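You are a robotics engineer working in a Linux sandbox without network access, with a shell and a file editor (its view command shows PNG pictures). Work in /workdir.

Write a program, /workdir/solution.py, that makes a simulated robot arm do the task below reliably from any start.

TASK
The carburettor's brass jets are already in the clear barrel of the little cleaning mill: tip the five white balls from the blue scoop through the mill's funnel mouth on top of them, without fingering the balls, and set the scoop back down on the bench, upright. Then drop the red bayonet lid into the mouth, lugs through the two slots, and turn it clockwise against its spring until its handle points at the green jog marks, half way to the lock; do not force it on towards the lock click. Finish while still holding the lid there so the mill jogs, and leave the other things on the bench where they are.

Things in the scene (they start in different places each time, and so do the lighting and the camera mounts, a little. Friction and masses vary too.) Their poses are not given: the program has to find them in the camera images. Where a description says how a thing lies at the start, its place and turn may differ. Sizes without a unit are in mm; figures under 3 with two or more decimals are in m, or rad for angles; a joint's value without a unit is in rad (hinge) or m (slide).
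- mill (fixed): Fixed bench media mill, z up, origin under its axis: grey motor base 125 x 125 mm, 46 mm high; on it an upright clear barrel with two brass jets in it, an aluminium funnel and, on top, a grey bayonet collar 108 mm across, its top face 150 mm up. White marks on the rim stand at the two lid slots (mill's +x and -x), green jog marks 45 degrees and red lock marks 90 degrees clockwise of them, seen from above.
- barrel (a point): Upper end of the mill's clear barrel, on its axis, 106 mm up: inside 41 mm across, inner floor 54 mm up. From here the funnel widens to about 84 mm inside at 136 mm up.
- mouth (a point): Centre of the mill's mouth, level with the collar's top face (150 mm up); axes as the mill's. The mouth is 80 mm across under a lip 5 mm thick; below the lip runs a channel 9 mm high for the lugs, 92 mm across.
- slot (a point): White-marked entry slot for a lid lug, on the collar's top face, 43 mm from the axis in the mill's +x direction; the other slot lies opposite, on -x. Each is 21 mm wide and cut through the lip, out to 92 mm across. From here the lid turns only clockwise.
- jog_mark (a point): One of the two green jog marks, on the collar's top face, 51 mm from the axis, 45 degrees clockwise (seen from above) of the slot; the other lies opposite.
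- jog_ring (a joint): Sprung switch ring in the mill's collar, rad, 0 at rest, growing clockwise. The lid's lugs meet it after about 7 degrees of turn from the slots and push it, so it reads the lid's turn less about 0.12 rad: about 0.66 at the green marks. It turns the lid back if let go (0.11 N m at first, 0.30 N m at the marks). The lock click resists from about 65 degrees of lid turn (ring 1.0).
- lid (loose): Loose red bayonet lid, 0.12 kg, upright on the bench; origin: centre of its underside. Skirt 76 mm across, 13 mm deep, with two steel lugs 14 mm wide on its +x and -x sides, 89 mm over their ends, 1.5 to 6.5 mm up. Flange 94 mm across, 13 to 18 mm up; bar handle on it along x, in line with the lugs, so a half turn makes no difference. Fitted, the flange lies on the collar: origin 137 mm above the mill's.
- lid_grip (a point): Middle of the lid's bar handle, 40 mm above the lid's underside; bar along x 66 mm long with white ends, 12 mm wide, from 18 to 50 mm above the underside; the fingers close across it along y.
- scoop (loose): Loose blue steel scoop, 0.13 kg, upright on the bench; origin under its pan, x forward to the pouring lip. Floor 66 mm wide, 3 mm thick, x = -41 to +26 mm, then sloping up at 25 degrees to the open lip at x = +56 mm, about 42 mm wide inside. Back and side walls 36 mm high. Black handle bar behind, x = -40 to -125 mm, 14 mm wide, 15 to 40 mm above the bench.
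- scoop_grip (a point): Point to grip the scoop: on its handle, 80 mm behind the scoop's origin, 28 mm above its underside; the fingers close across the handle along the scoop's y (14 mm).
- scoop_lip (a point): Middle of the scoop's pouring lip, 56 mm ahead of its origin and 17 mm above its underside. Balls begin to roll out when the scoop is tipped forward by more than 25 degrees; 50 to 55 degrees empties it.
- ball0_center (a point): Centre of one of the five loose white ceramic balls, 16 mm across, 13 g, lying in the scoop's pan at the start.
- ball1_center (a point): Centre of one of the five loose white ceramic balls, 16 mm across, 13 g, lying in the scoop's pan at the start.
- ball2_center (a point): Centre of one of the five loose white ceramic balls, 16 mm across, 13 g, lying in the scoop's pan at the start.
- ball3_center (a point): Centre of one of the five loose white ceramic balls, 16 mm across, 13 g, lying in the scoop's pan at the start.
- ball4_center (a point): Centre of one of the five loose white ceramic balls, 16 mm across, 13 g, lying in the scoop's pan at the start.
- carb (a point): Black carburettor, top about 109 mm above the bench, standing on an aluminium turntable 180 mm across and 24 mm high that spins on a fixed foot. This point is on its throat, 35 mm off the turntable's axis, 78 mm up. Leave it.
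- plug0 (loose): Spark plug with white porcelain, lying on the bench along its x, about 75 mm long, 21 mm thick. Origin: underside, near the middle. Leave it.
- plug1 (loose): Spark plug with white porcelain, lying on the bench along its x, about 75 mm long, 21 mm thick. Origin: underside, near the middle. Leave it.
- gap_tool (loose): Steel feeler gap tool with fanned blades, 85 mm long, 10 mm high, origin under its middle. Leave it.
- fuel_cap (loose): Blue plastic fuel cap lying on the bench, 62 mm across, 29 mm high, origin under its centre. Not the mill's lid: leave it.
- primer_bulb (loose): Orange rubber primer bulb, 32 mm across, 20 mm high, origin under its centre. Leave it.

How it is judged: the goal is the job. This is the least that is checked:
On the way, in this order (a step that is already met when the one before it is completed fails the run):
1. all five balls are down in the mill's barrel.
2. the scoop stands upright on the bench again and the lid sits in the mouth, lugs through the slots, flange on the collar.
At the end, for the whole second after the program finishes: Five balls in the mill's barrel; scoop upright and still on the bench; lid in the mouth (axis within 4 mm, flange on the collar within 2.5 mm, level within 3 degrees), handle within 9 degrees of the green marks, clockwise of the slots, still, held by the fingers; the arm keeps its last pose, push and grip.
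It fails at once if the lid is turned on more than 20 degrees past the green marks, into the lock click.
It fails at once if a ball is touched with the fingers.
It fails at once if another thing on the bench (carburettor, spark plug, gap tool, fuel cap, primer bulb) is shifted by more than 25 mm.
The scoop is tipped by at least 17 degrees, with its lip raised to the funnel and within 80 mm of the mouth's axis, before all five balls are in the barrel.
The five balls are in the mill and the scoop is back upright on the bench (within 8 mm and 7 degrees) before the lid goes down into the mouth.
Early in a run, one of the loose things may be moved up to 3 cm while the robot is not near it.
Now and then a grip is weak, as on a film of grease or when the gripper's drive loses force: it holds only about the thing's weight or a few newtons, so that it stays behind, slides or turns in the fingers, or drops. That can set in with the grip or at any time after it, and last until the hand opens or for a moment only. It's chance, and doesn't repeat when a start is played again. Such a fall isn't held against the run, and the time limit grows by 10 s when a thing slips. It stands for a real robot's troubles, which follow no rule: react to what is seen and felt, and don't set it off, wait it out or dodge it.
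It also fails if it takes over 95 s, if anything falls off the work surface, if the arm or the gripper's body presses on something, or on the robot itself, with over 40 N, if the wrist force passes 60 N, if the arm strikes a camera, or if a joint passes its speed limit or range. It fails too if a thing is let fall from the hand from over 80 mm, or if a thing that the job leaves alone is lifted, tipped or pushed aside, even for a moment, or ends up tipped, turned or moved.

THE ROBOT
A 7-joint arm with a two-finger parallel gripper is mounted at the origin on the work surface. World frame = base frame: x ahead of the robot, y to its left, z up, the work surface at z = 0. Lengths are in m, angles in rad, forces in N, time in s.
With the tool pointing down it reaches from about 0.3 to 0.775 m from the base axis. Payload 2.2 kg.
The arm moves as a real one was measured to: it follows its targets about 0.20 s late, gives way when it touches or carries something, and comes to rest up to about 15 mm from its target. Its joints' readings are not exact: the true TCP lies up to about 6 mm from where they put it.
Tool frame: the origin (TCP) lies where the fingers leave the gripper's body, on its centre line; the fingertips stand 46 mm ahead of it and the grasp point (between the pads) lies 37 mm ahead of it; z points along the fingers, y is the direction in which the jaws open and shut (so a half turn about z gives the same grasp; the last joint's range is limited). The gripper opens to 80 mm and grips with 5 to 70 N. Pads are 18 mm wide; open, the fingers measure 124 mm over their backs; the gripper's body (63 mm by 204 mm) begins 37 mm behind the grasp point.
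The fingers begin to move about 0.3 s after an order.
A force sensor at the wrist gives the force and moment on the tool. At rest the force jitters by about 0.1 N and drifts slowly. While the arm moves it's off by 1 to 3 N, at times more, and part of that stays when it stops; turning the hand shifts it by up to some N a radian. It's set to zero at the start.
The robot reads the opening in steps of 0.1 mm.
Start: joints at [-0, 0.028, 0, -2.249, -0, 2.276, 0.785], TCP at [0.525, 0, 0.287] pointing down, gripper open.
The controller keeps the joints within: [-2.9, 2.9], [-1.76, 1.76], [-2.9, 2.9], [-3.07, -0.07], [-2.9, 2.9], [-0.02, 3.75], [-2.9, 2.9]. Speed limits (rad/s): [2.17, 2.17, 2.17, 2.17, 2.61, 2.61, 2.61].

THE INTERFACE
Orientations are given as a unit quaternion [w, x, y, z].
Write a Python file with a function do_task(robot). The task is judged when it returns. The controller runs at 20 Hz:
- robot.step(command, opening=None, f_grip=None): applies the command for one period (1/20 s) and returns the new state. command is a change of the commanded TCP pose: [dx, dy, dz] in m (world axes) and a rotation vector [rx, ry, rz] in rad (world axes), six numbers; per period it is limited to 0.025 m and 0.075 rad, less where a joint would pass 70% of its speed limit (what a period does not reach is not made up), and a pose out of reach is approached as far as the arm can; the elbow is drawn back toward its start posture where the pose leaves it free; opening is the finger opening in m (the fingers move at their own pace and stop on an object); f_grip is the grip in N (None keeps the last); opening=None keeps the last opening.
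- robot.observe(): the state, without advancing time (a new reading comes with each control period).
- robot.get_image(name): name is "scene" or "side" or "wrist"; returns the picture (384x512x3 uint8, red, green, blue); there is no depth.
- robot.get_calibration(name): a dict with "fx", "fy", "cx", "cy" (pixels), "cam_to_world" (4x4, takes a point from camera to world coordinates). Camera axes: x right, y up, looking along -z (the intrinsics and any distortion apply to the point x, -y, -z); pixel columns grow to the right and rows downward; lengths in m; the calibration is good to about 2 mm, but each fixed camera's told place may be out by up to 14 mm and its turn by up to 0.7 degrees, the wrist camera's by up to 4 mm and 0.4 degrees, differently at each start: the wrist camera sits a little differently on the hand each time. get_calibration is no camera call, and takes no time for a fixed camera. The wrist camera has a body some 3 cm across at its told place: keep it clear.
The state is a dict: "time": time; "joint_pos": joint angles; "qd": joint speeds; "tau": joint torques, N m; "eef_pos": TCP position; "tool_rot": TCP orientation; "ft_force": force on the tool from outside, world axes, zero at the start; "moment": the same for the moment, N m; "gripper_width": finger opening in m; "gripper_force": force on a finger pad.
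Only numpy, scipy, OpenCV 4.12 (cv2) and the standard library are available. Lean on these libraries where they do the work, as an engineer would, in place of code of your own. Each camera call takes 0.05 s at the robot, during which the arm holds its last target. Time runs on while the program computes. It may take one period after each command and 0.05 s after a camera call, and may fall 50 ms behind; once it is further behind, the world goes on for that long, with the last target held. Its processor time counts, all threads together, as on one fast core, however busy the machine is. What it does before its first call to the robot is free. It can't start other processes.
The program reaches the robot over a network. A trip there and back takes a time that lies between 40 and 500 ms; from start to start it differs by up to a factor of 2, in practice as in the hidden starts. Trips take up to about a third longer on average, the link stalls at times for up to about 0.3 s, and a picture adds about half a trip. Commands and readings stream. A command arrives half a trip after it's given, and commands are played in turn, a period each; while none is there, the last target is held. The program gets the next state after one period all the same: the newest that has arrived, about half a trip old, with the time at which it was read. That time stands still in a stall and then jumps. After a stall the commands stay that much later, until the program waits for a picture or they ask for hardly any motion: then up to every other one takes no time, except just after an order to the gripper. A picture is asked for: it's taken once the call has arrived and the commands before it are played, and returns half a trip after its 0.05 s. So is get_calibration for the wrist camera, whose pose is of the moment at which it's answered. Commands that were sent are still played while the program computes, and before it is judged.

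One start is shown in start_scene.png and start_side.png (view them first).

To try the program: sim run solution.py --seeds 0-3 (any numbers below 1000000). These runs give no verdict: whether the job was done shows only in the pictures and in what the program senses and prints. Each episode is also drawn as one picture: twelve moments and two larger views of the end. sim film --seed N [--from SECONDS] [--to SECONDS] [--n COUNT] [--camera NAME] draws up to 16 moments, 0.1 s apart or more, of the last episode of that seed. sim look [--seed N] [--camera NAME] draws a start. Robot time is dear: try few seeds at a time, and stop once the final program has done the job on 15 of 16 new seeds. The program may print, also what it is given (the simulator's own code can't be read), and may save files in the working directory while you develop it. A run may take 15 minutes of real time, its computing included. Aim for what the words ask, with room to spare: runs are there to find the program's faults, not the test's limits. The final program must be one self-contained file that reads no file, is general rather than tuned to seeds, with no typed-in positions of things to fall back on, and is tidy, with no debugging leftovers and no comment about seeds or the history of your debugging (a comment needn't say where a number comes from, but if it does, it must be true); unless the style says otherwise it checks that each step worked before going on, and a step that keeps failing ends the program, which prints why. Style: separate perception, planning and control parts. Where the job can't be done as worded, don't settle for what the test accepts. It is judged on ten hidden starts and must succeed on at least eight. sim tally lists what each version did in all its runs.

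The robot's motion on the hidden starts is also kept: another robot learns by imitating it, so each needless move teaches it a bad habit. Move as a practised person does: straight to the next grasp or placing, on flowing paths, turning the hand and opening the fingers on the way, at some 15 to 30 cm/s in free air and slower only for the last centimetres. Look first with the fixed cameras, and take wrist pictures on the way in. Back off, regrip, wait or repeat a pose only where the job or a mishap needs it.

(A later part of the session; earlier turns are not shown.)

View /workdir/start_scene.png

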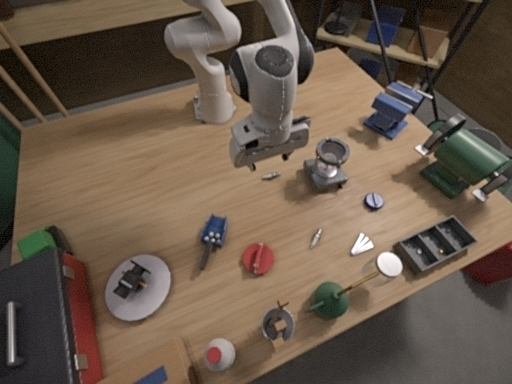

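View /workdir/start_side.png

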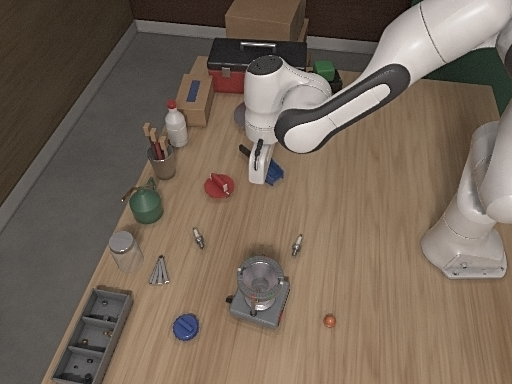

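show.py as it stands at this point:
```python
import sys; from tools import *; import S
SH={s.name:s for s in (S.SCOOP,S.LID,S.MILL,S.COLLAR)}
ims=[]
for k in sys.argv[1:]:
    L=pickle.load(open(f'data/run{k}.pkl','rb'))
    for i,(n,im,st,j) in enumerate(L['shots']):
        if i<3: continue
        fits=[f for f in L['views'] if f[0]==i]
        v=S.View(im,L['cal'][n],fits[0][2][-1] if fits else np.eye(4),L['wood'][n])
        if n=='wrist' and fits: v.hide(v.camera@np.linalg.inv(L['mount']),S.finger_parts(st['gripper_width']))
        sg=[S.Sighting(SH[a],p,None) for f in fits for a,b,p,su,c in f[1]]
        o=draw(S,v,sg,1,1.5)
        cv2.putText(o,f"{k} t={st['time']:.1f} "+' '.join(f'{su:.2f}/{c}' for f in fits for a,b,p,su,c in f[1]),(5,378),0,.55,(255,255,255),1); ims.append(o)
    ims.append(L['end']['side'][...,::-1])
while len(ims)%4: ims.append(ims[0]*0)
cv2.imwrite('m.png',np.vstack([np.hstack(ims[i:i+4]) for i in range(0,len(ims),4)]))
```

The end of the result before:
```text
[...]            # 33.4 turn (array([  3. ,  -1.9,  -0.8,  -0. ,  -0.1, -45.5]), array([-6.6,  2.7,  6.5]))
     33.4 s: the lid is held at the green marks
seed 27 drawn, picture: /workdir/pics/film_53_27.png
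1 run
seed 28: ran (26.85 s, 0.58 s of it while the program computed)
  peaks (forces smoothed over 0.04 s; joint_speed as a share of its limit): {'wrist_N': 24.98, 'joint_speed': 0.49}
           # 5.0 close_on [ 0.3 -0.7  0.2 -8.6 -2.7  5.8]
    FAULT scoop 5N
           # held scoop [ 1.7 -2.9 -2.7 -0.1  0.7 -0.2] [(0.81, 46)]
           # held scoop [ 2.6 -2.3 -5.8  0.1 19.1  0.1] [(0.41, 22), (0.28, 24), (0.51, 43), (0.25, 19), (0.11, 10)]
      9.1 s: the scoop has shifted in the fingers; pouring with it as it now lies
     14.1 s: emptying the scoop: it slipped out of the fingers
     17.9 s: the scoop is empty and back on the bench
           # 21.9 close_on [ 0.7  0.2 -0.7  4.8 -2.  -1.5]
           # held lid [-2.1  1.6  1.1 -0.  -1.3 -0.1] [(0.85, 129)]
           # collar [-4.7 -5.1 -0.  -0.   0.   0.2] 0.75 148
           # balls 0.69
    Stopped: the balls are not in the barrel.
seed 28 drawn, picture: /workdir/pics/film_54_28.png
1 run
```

```bash
cd /workdir && python3 plot.py 27 4 18; cp m.png m1.png; python3 plot.py 28 4 18; cp m.png m2.png; python3 show.py 27 28; sim film --seed 28 --from 5 --to 15 --n 16
```

View /workdir/m1.png

View /workdir/m2.png

View /workdir/m.png

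```text
picture: /workdir/pics/part_1_28.png
```

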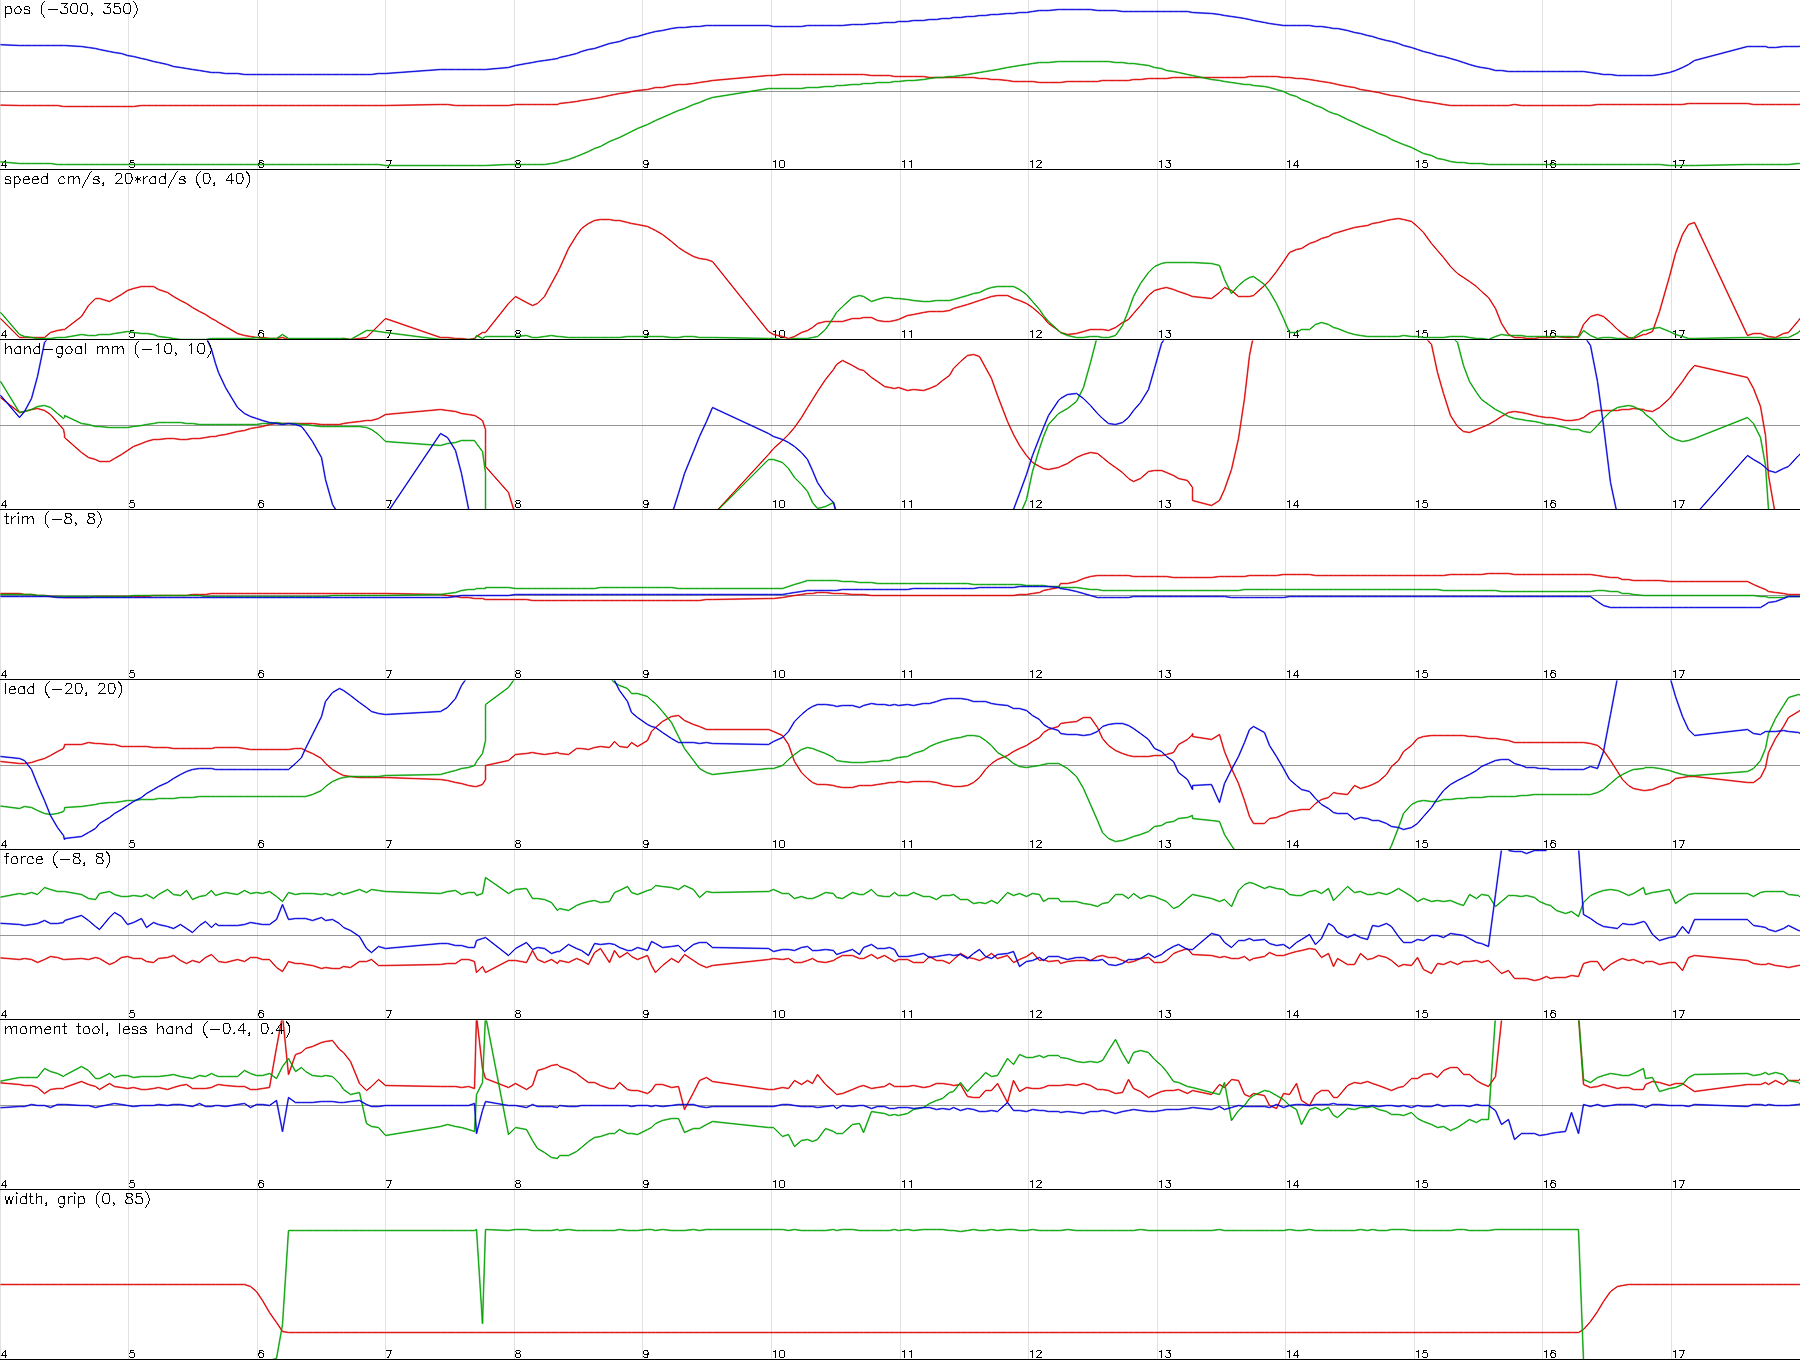

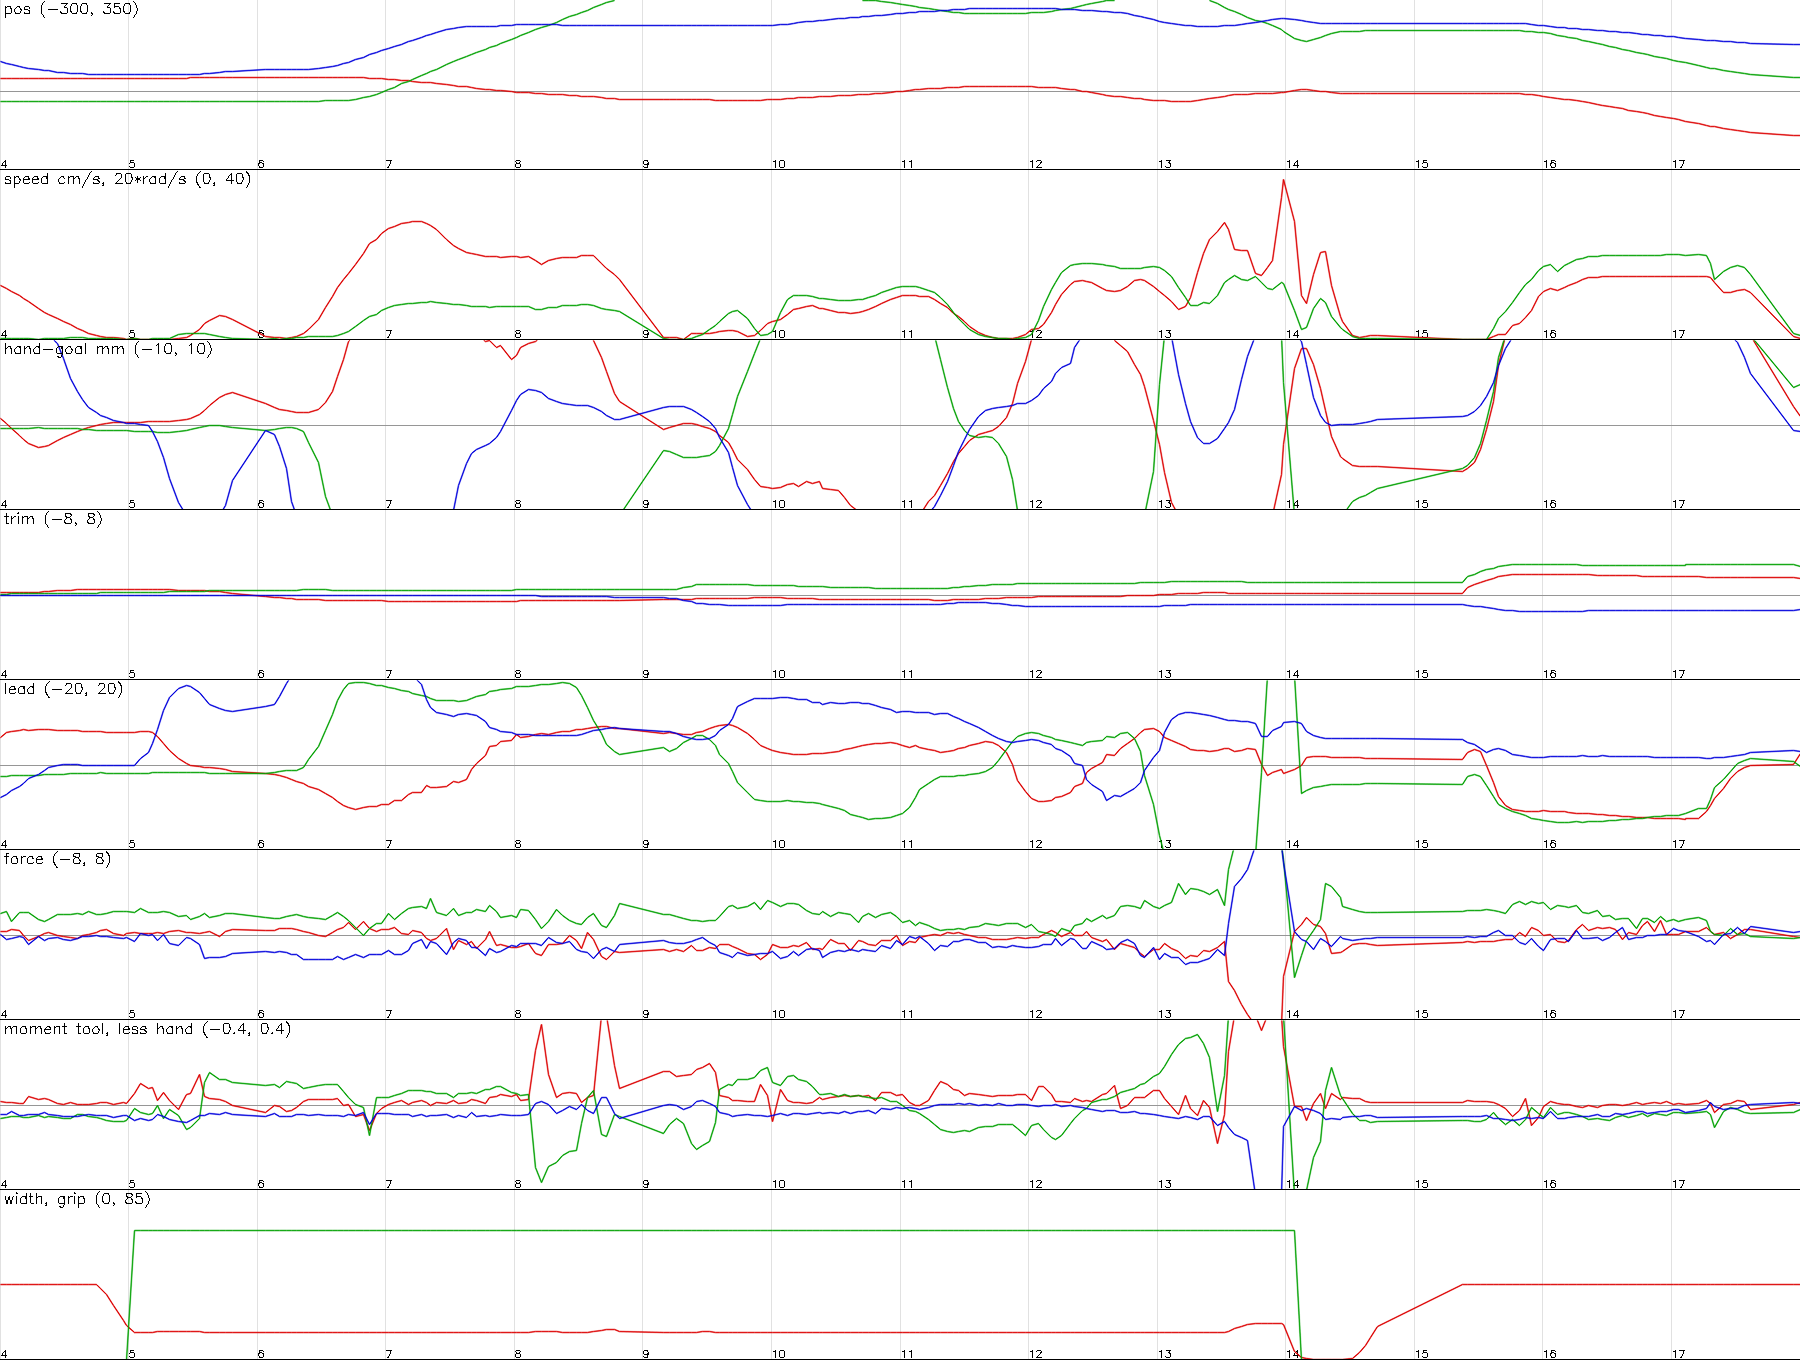

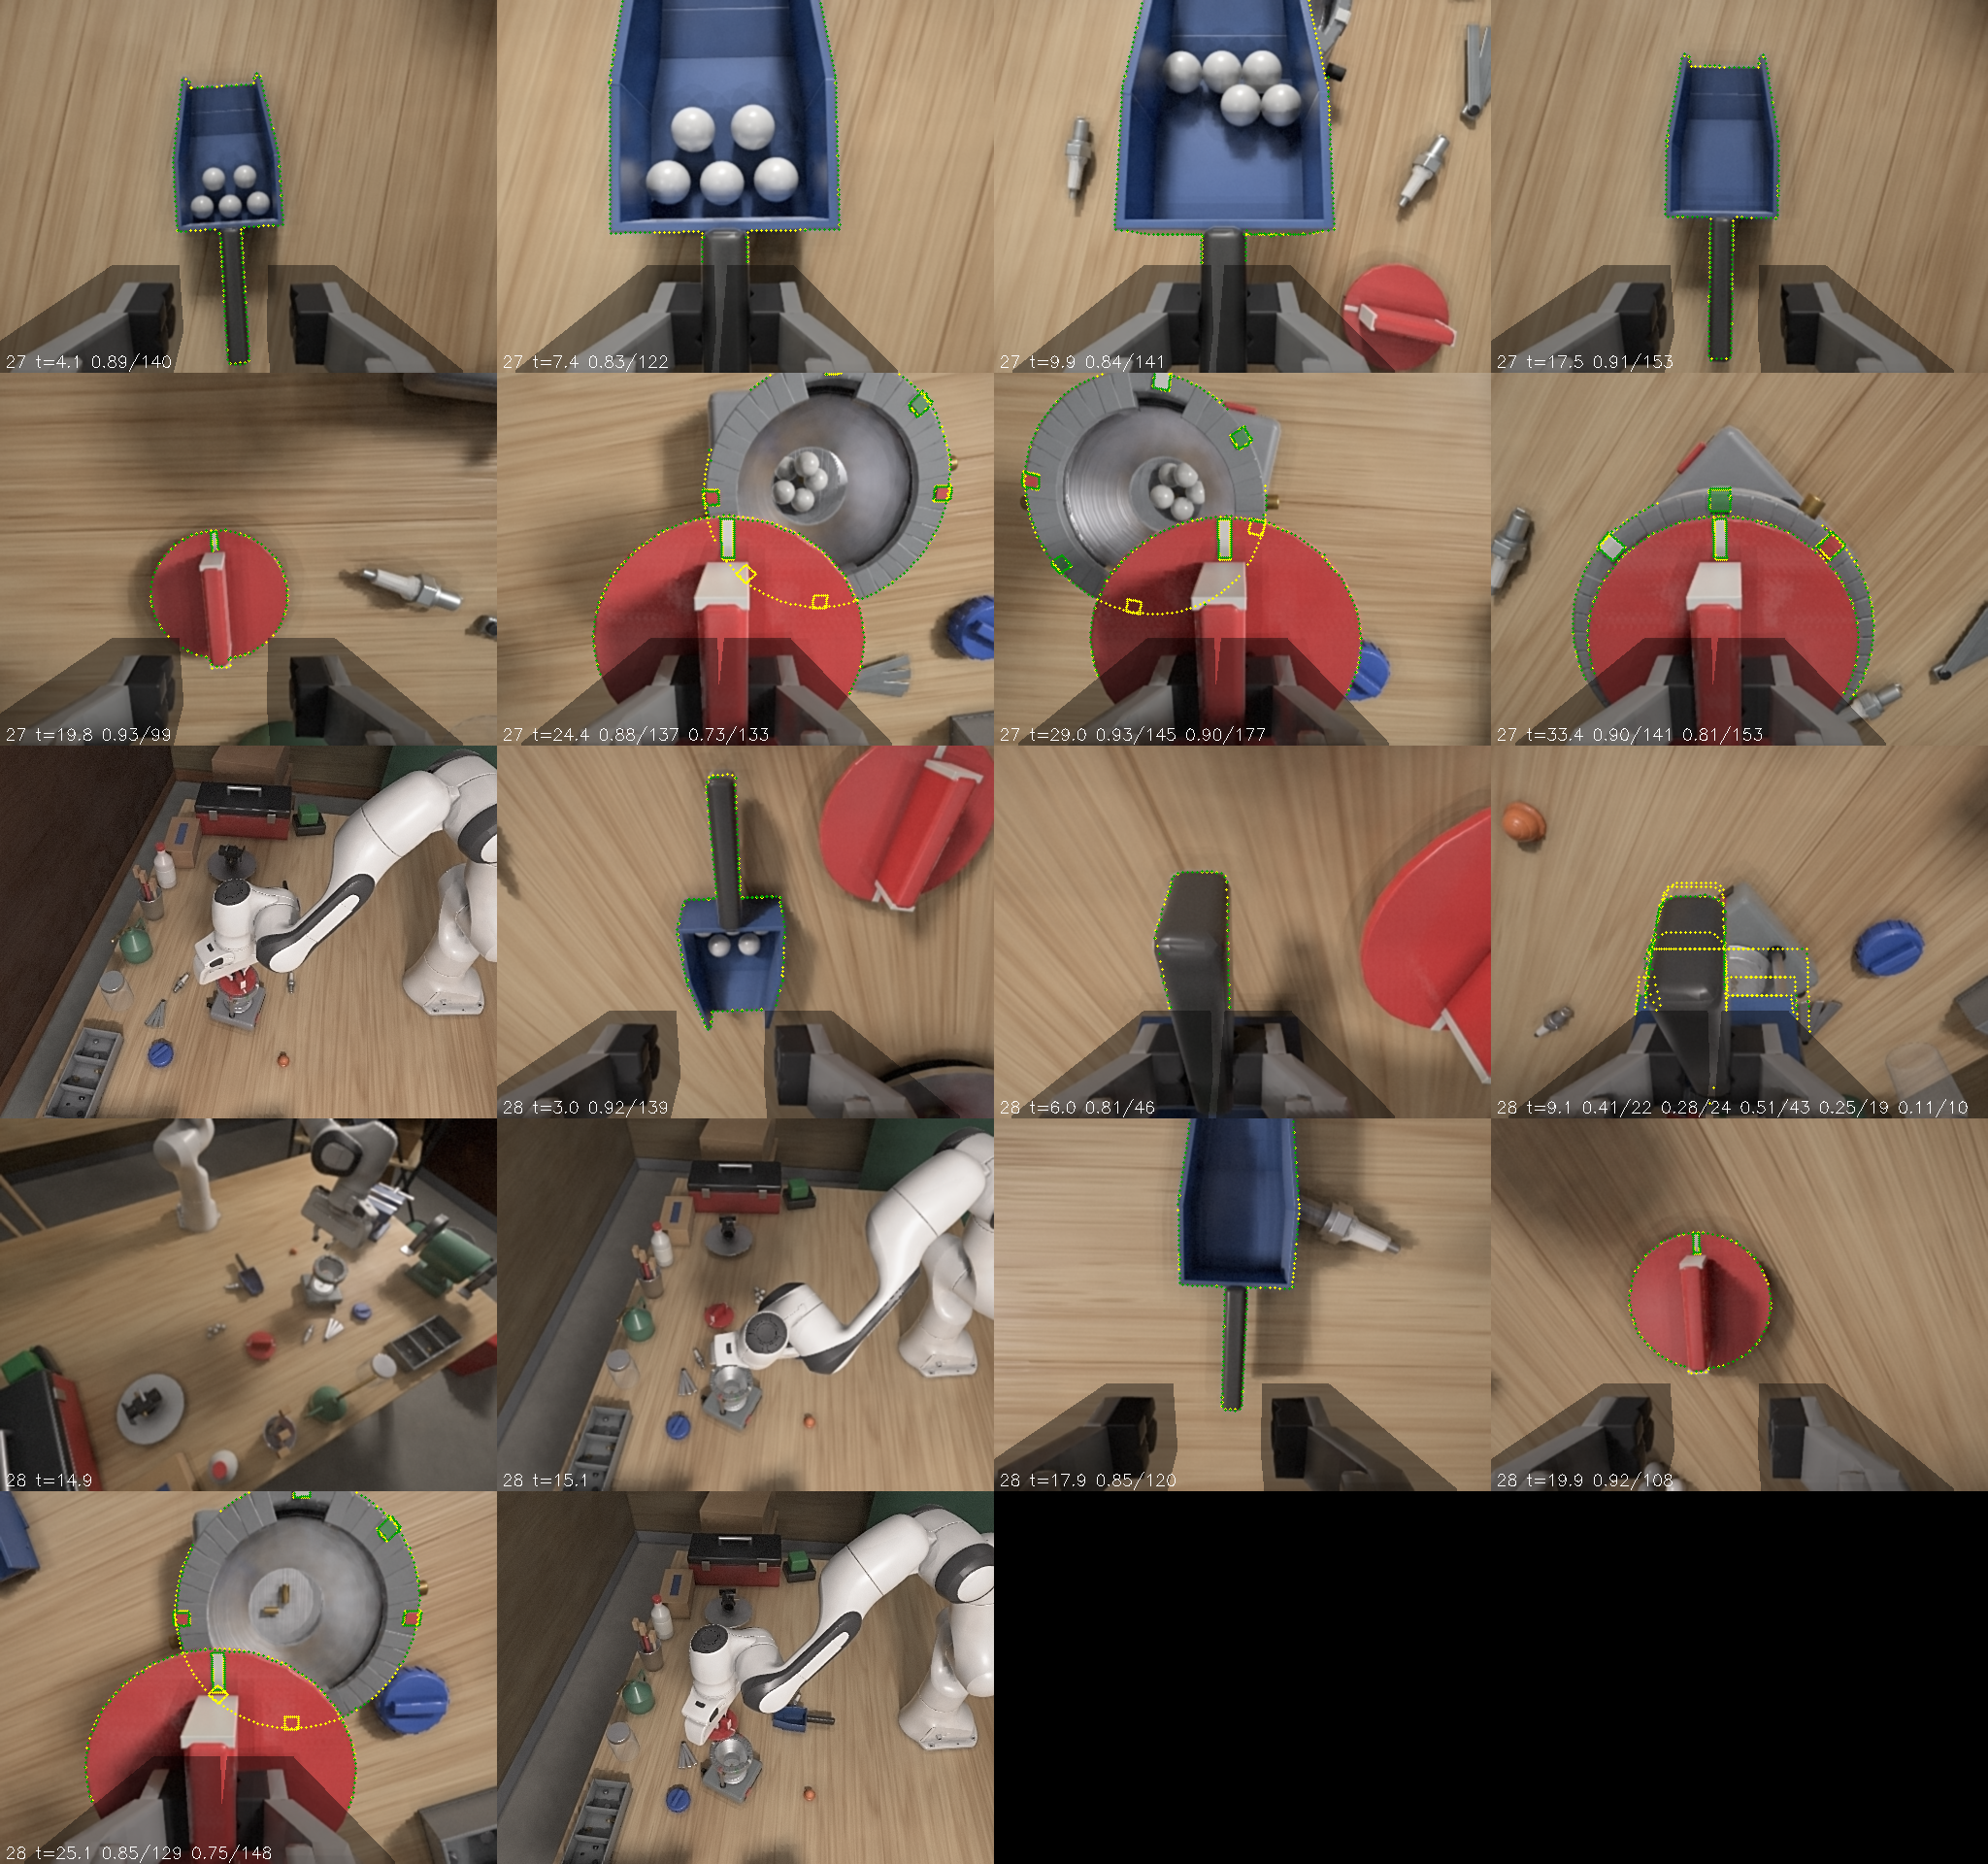

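```bash
cd /workdir && cat plan_test.py; cat t15.py | head -40; ls data | head -80
```

```text
from tools import *
open('S.py','w').write(''.join(open(f'part{i}.py').read() for i in range(5))); import S
from S import *
np.set_printoptions(precision=2,suppress=True,linewidth=220)
rng=np.random.default_rng(1); R=[]
def track(q,path,pull):
    Q=[]
    for T in path:
        for _ in range(1):
            h,J,_=kinematics(q); P=np.linalg.pinv(J); q=q+P@difference(T,h)+pull*(np.eye(7)-P@J)@(START_POSTURE-q)
        Q.append(q)
    return np.array(Q)
for k in range(160):
    while 1:
        mill=upright((rng.uniform(.46,.56),rng.uniform(.14,.26),0),rng.uniform(-.45,.45)); sc=upright((rng.uniform(.37,.61),rng.uniform(-.31,.04),0),rng.uniform(-np.pi,np.pi)); lid=upright((rng.uniform(.5,.72),rng.uniform(-.2,.08),0),rng.uniform(-1.6,1.6))
        pts=apply(sc,SCOOP_POINTS)
        if norm(sc[:2,3])>.45 and norm(sc[:2,3]-mill[:2,3])>.2 and norm(lid[:2,3]-mill[:2,3])>.17 and norm(pts[:,:2]-lid[:2,3],axis=1).min()>.075 and norm(pts[:,:2]-mill[:2,3],axis=1).min()>.11: break
    q=START_POSTURE.copy(); H=[kinematics(q)[0]]; Q=[q]; mv=[]
    def go(legs,fr=np.eye(4)):
        p=glide(H[-1],legs,fr); H.extend(p); Q.extend(track(Q[-1],p,.05))
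    t=time.process_time(); fl,hd=plan_pour(sc,q,mill,lid); g=scoop_grasp(sc,q,mill,lid,fl)[1]; t1=time.process_time()-t; go(legs_over_mill(H[-1],raised(sc@g,LOOK_HEIGHT),mill)); g2=scoop_grasp(sc,Q[-1],mill,lid,fl)[1]; same=np.allclose(g,g2); go([leg(sc@g,.1)]); fr=inv(g); n0=len(H)
    t=time.process_time(); t2=time.process_time()-t; ready=ready_to_pour(mill,hd); ab,via=scoop_route(sc,ready,mill,g)
    go([leg(ab,MEDIUM),leg(via,FAST),leg(ready,.2)],fr); go(pour_legs(mill,hd),fr); go([leg(scoop_at_mouth(mill,hd,30,38),MEDIUM,.9),leg(ready,FAST,.9),leg(via,FAST),leg(ab,FAST),leg(sc,.1)],fr)
    SP=join(box((-125,),(0,),(15,)),box((-41,0,26),(-33,0,33),(0,)),box((56,),(-24,24),(12,)))
    cs=min(clearance(apply(T@fr,SP),mill,54e-3,.15) for T in H[n0:])
    go([leg(raised(sc@g,LOOK_HEIGHT),FAST)]); lg=lid_grasp(lid,Q[-1],mill); lo=legs_over_mill(H[-1],raised(lid@lg,LOOK_HEIGHT),mill); go(lo); go([leg(lid@lg,.1)]); seat=seat_for(mill,Q[-1],lg); n1=len(H); go(lid_route(lid,seat,mill,lg),inv(lg))
    cl=min(clearance(apply(T@inv(lg),ring(47,[0],24)),mill,54e-3,.15) for T in H[n1:])
    ch=min(clearance(apply(T,join(HAND_POINTS,FINGERTIPS)),mill,54e-3,.15) for T in H)
    go([leg(seat@lg,.1),leg(seat@upright((0,0,0),JOG_ANGLE)@lg,.1)])
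    Q=np.array(Q); m=np.minimum(Q-JOINT_RANGE[0],JOINT_RANGE[1]+[0,0,0,0,0,.45,0]-Q).min(0); v=(abs(np.diff(Q,axis=0))/.05/np.array([2.17]*4+[2.61]*3)).max()
    R.append([m.min(),m.argmin()+1,v,cs*1e3,cl*1e3,ch*1e3,np.degrees(tilt_of(g@pose(rotvec=(np.pi,0,0)))),g[0,0]<0,np.degrees(wrap(hd-yaw_of(sc))),len(H)*.05,t1,t2,same,len(lo),*sc[:2,3],np.degrees(yaw_of(sc))])
R=np.array(R); print('margin joint speed c_scoop c_lid c_hand lean flip dhead T t1 t2 same legs')
for p in (0,5,50,95,100): print(p,np.percentile(R,p,axis=0))
print(R.mean(0)); print(R[np.argsort(R[:,0])[:5]]); print(R[np.argsort(-R[:,2])[:4]]); print(R[np.argsort(R[:,5])[:4]])
from tools import *; import S,glob; from S import *
np.set_printoptions(precision=1,suppress=True,linewidth=220)
for k in [1,2,3,4,6,7,8,9,11,12,13,14,15,16,17,19]:
    L=pickle.load(open(f'data/run{k}.pkl','rb')); seen=set(); o=[]; zs=[]; ly=None
    for f in L['views']:
        if len(f[1])>1 or f[0] in seen or f[1][0][0] not in('scoop','lid'): continue
        seen.add(f[0]); sh=L['shots'][f[0]]; w=sh[2]['gripper_width']; S_=SCOOP if f[1][0][0]=='scoop' else LID
        v=View(sh[1],L['cal']['wrist'],f[2][0],L['wood']['wrist']); v.hide(v.camera@inv(L['mount']),finger_parts(w))
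        if w<.03:
            if S_ is LID: continue
            T=find_held(SCOOP,v,f[1][0][1],SCOOP_GRIP); d=None if T is None else inv(f[1][0][1])@T
            o.append(None if d is None else np.r_[(apply(d,SCOOP_GRIP)-SCOOP_GRIP)*1e3,rotvec_of(d)[1]/DEG])
        else:
            T=find_standing(S_,v,f[1][0][2]); zs.append(S_.name[0]+('-' if T is None else '%.1f'%(T[2,3]*1e3)))
            if S_ is LID and ly is None: ly=yaw_of(T)
    V=[View(L['shots'][i][1],L['cal'][n],L['cal'][n]['cam_to_world']) for i,n in enumerate(['scene','side','wrist'])]; q=L['shots'][2][2]['joint_pos']; H=kinematics(q)[0]; V[2].camera=H@L['mount']; V[2].hide(H,finger_parts(.08)); [v.hide(np.eye(4),arm_parts(q),3) for v in V[:2]]
    b=survey(*V); C=[f for f in L['views'] if f[1][0][0]==COLLAR.name]
    print(k,*zs,'|',*o,'| lidyaw %.0f'%(wrap(yaw_of(b.lid)-ly,np.pi)/DEG),(b.mill[:2,3]-C[0][1][0][2][:2,3])*1e3 if C else '')
c493.pkl
c554.pkl
c555.pkl
model.npy
obs.pkl
p856333.pkl
p873988.pkl
p886376.pkl
run0.pkl
run1.pkl
run11.pkl
run12.pkl
run13.pkl
run14.pkl
run15.pkl
run16.pkl
run17.pkl
run19.pkl
run2.pkl
run24.pkl
run25.pkl
run26.pkl
run27.pkl
run28.pkl
run3.pkl
run4.pkl
run5.pkl
run6.pkl
run7.pkl
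run8.pkl
run9.pkl
start0.pkl
start1.pkl
start10.pkl
start11.pkl
start12.pkl
start13.pkl
start14.pkl
start15.pkl
start16.pkl
start17.pkl
start18.pkl
start19.pkl
start2.pkl
start20.pkl
start21.pkl
start22.pkl
start23.pkl
start3.pkl
start4.pkl
start5.pkl
start6.pkl
start7.pkl
start8.pkl
start9.pkl
```

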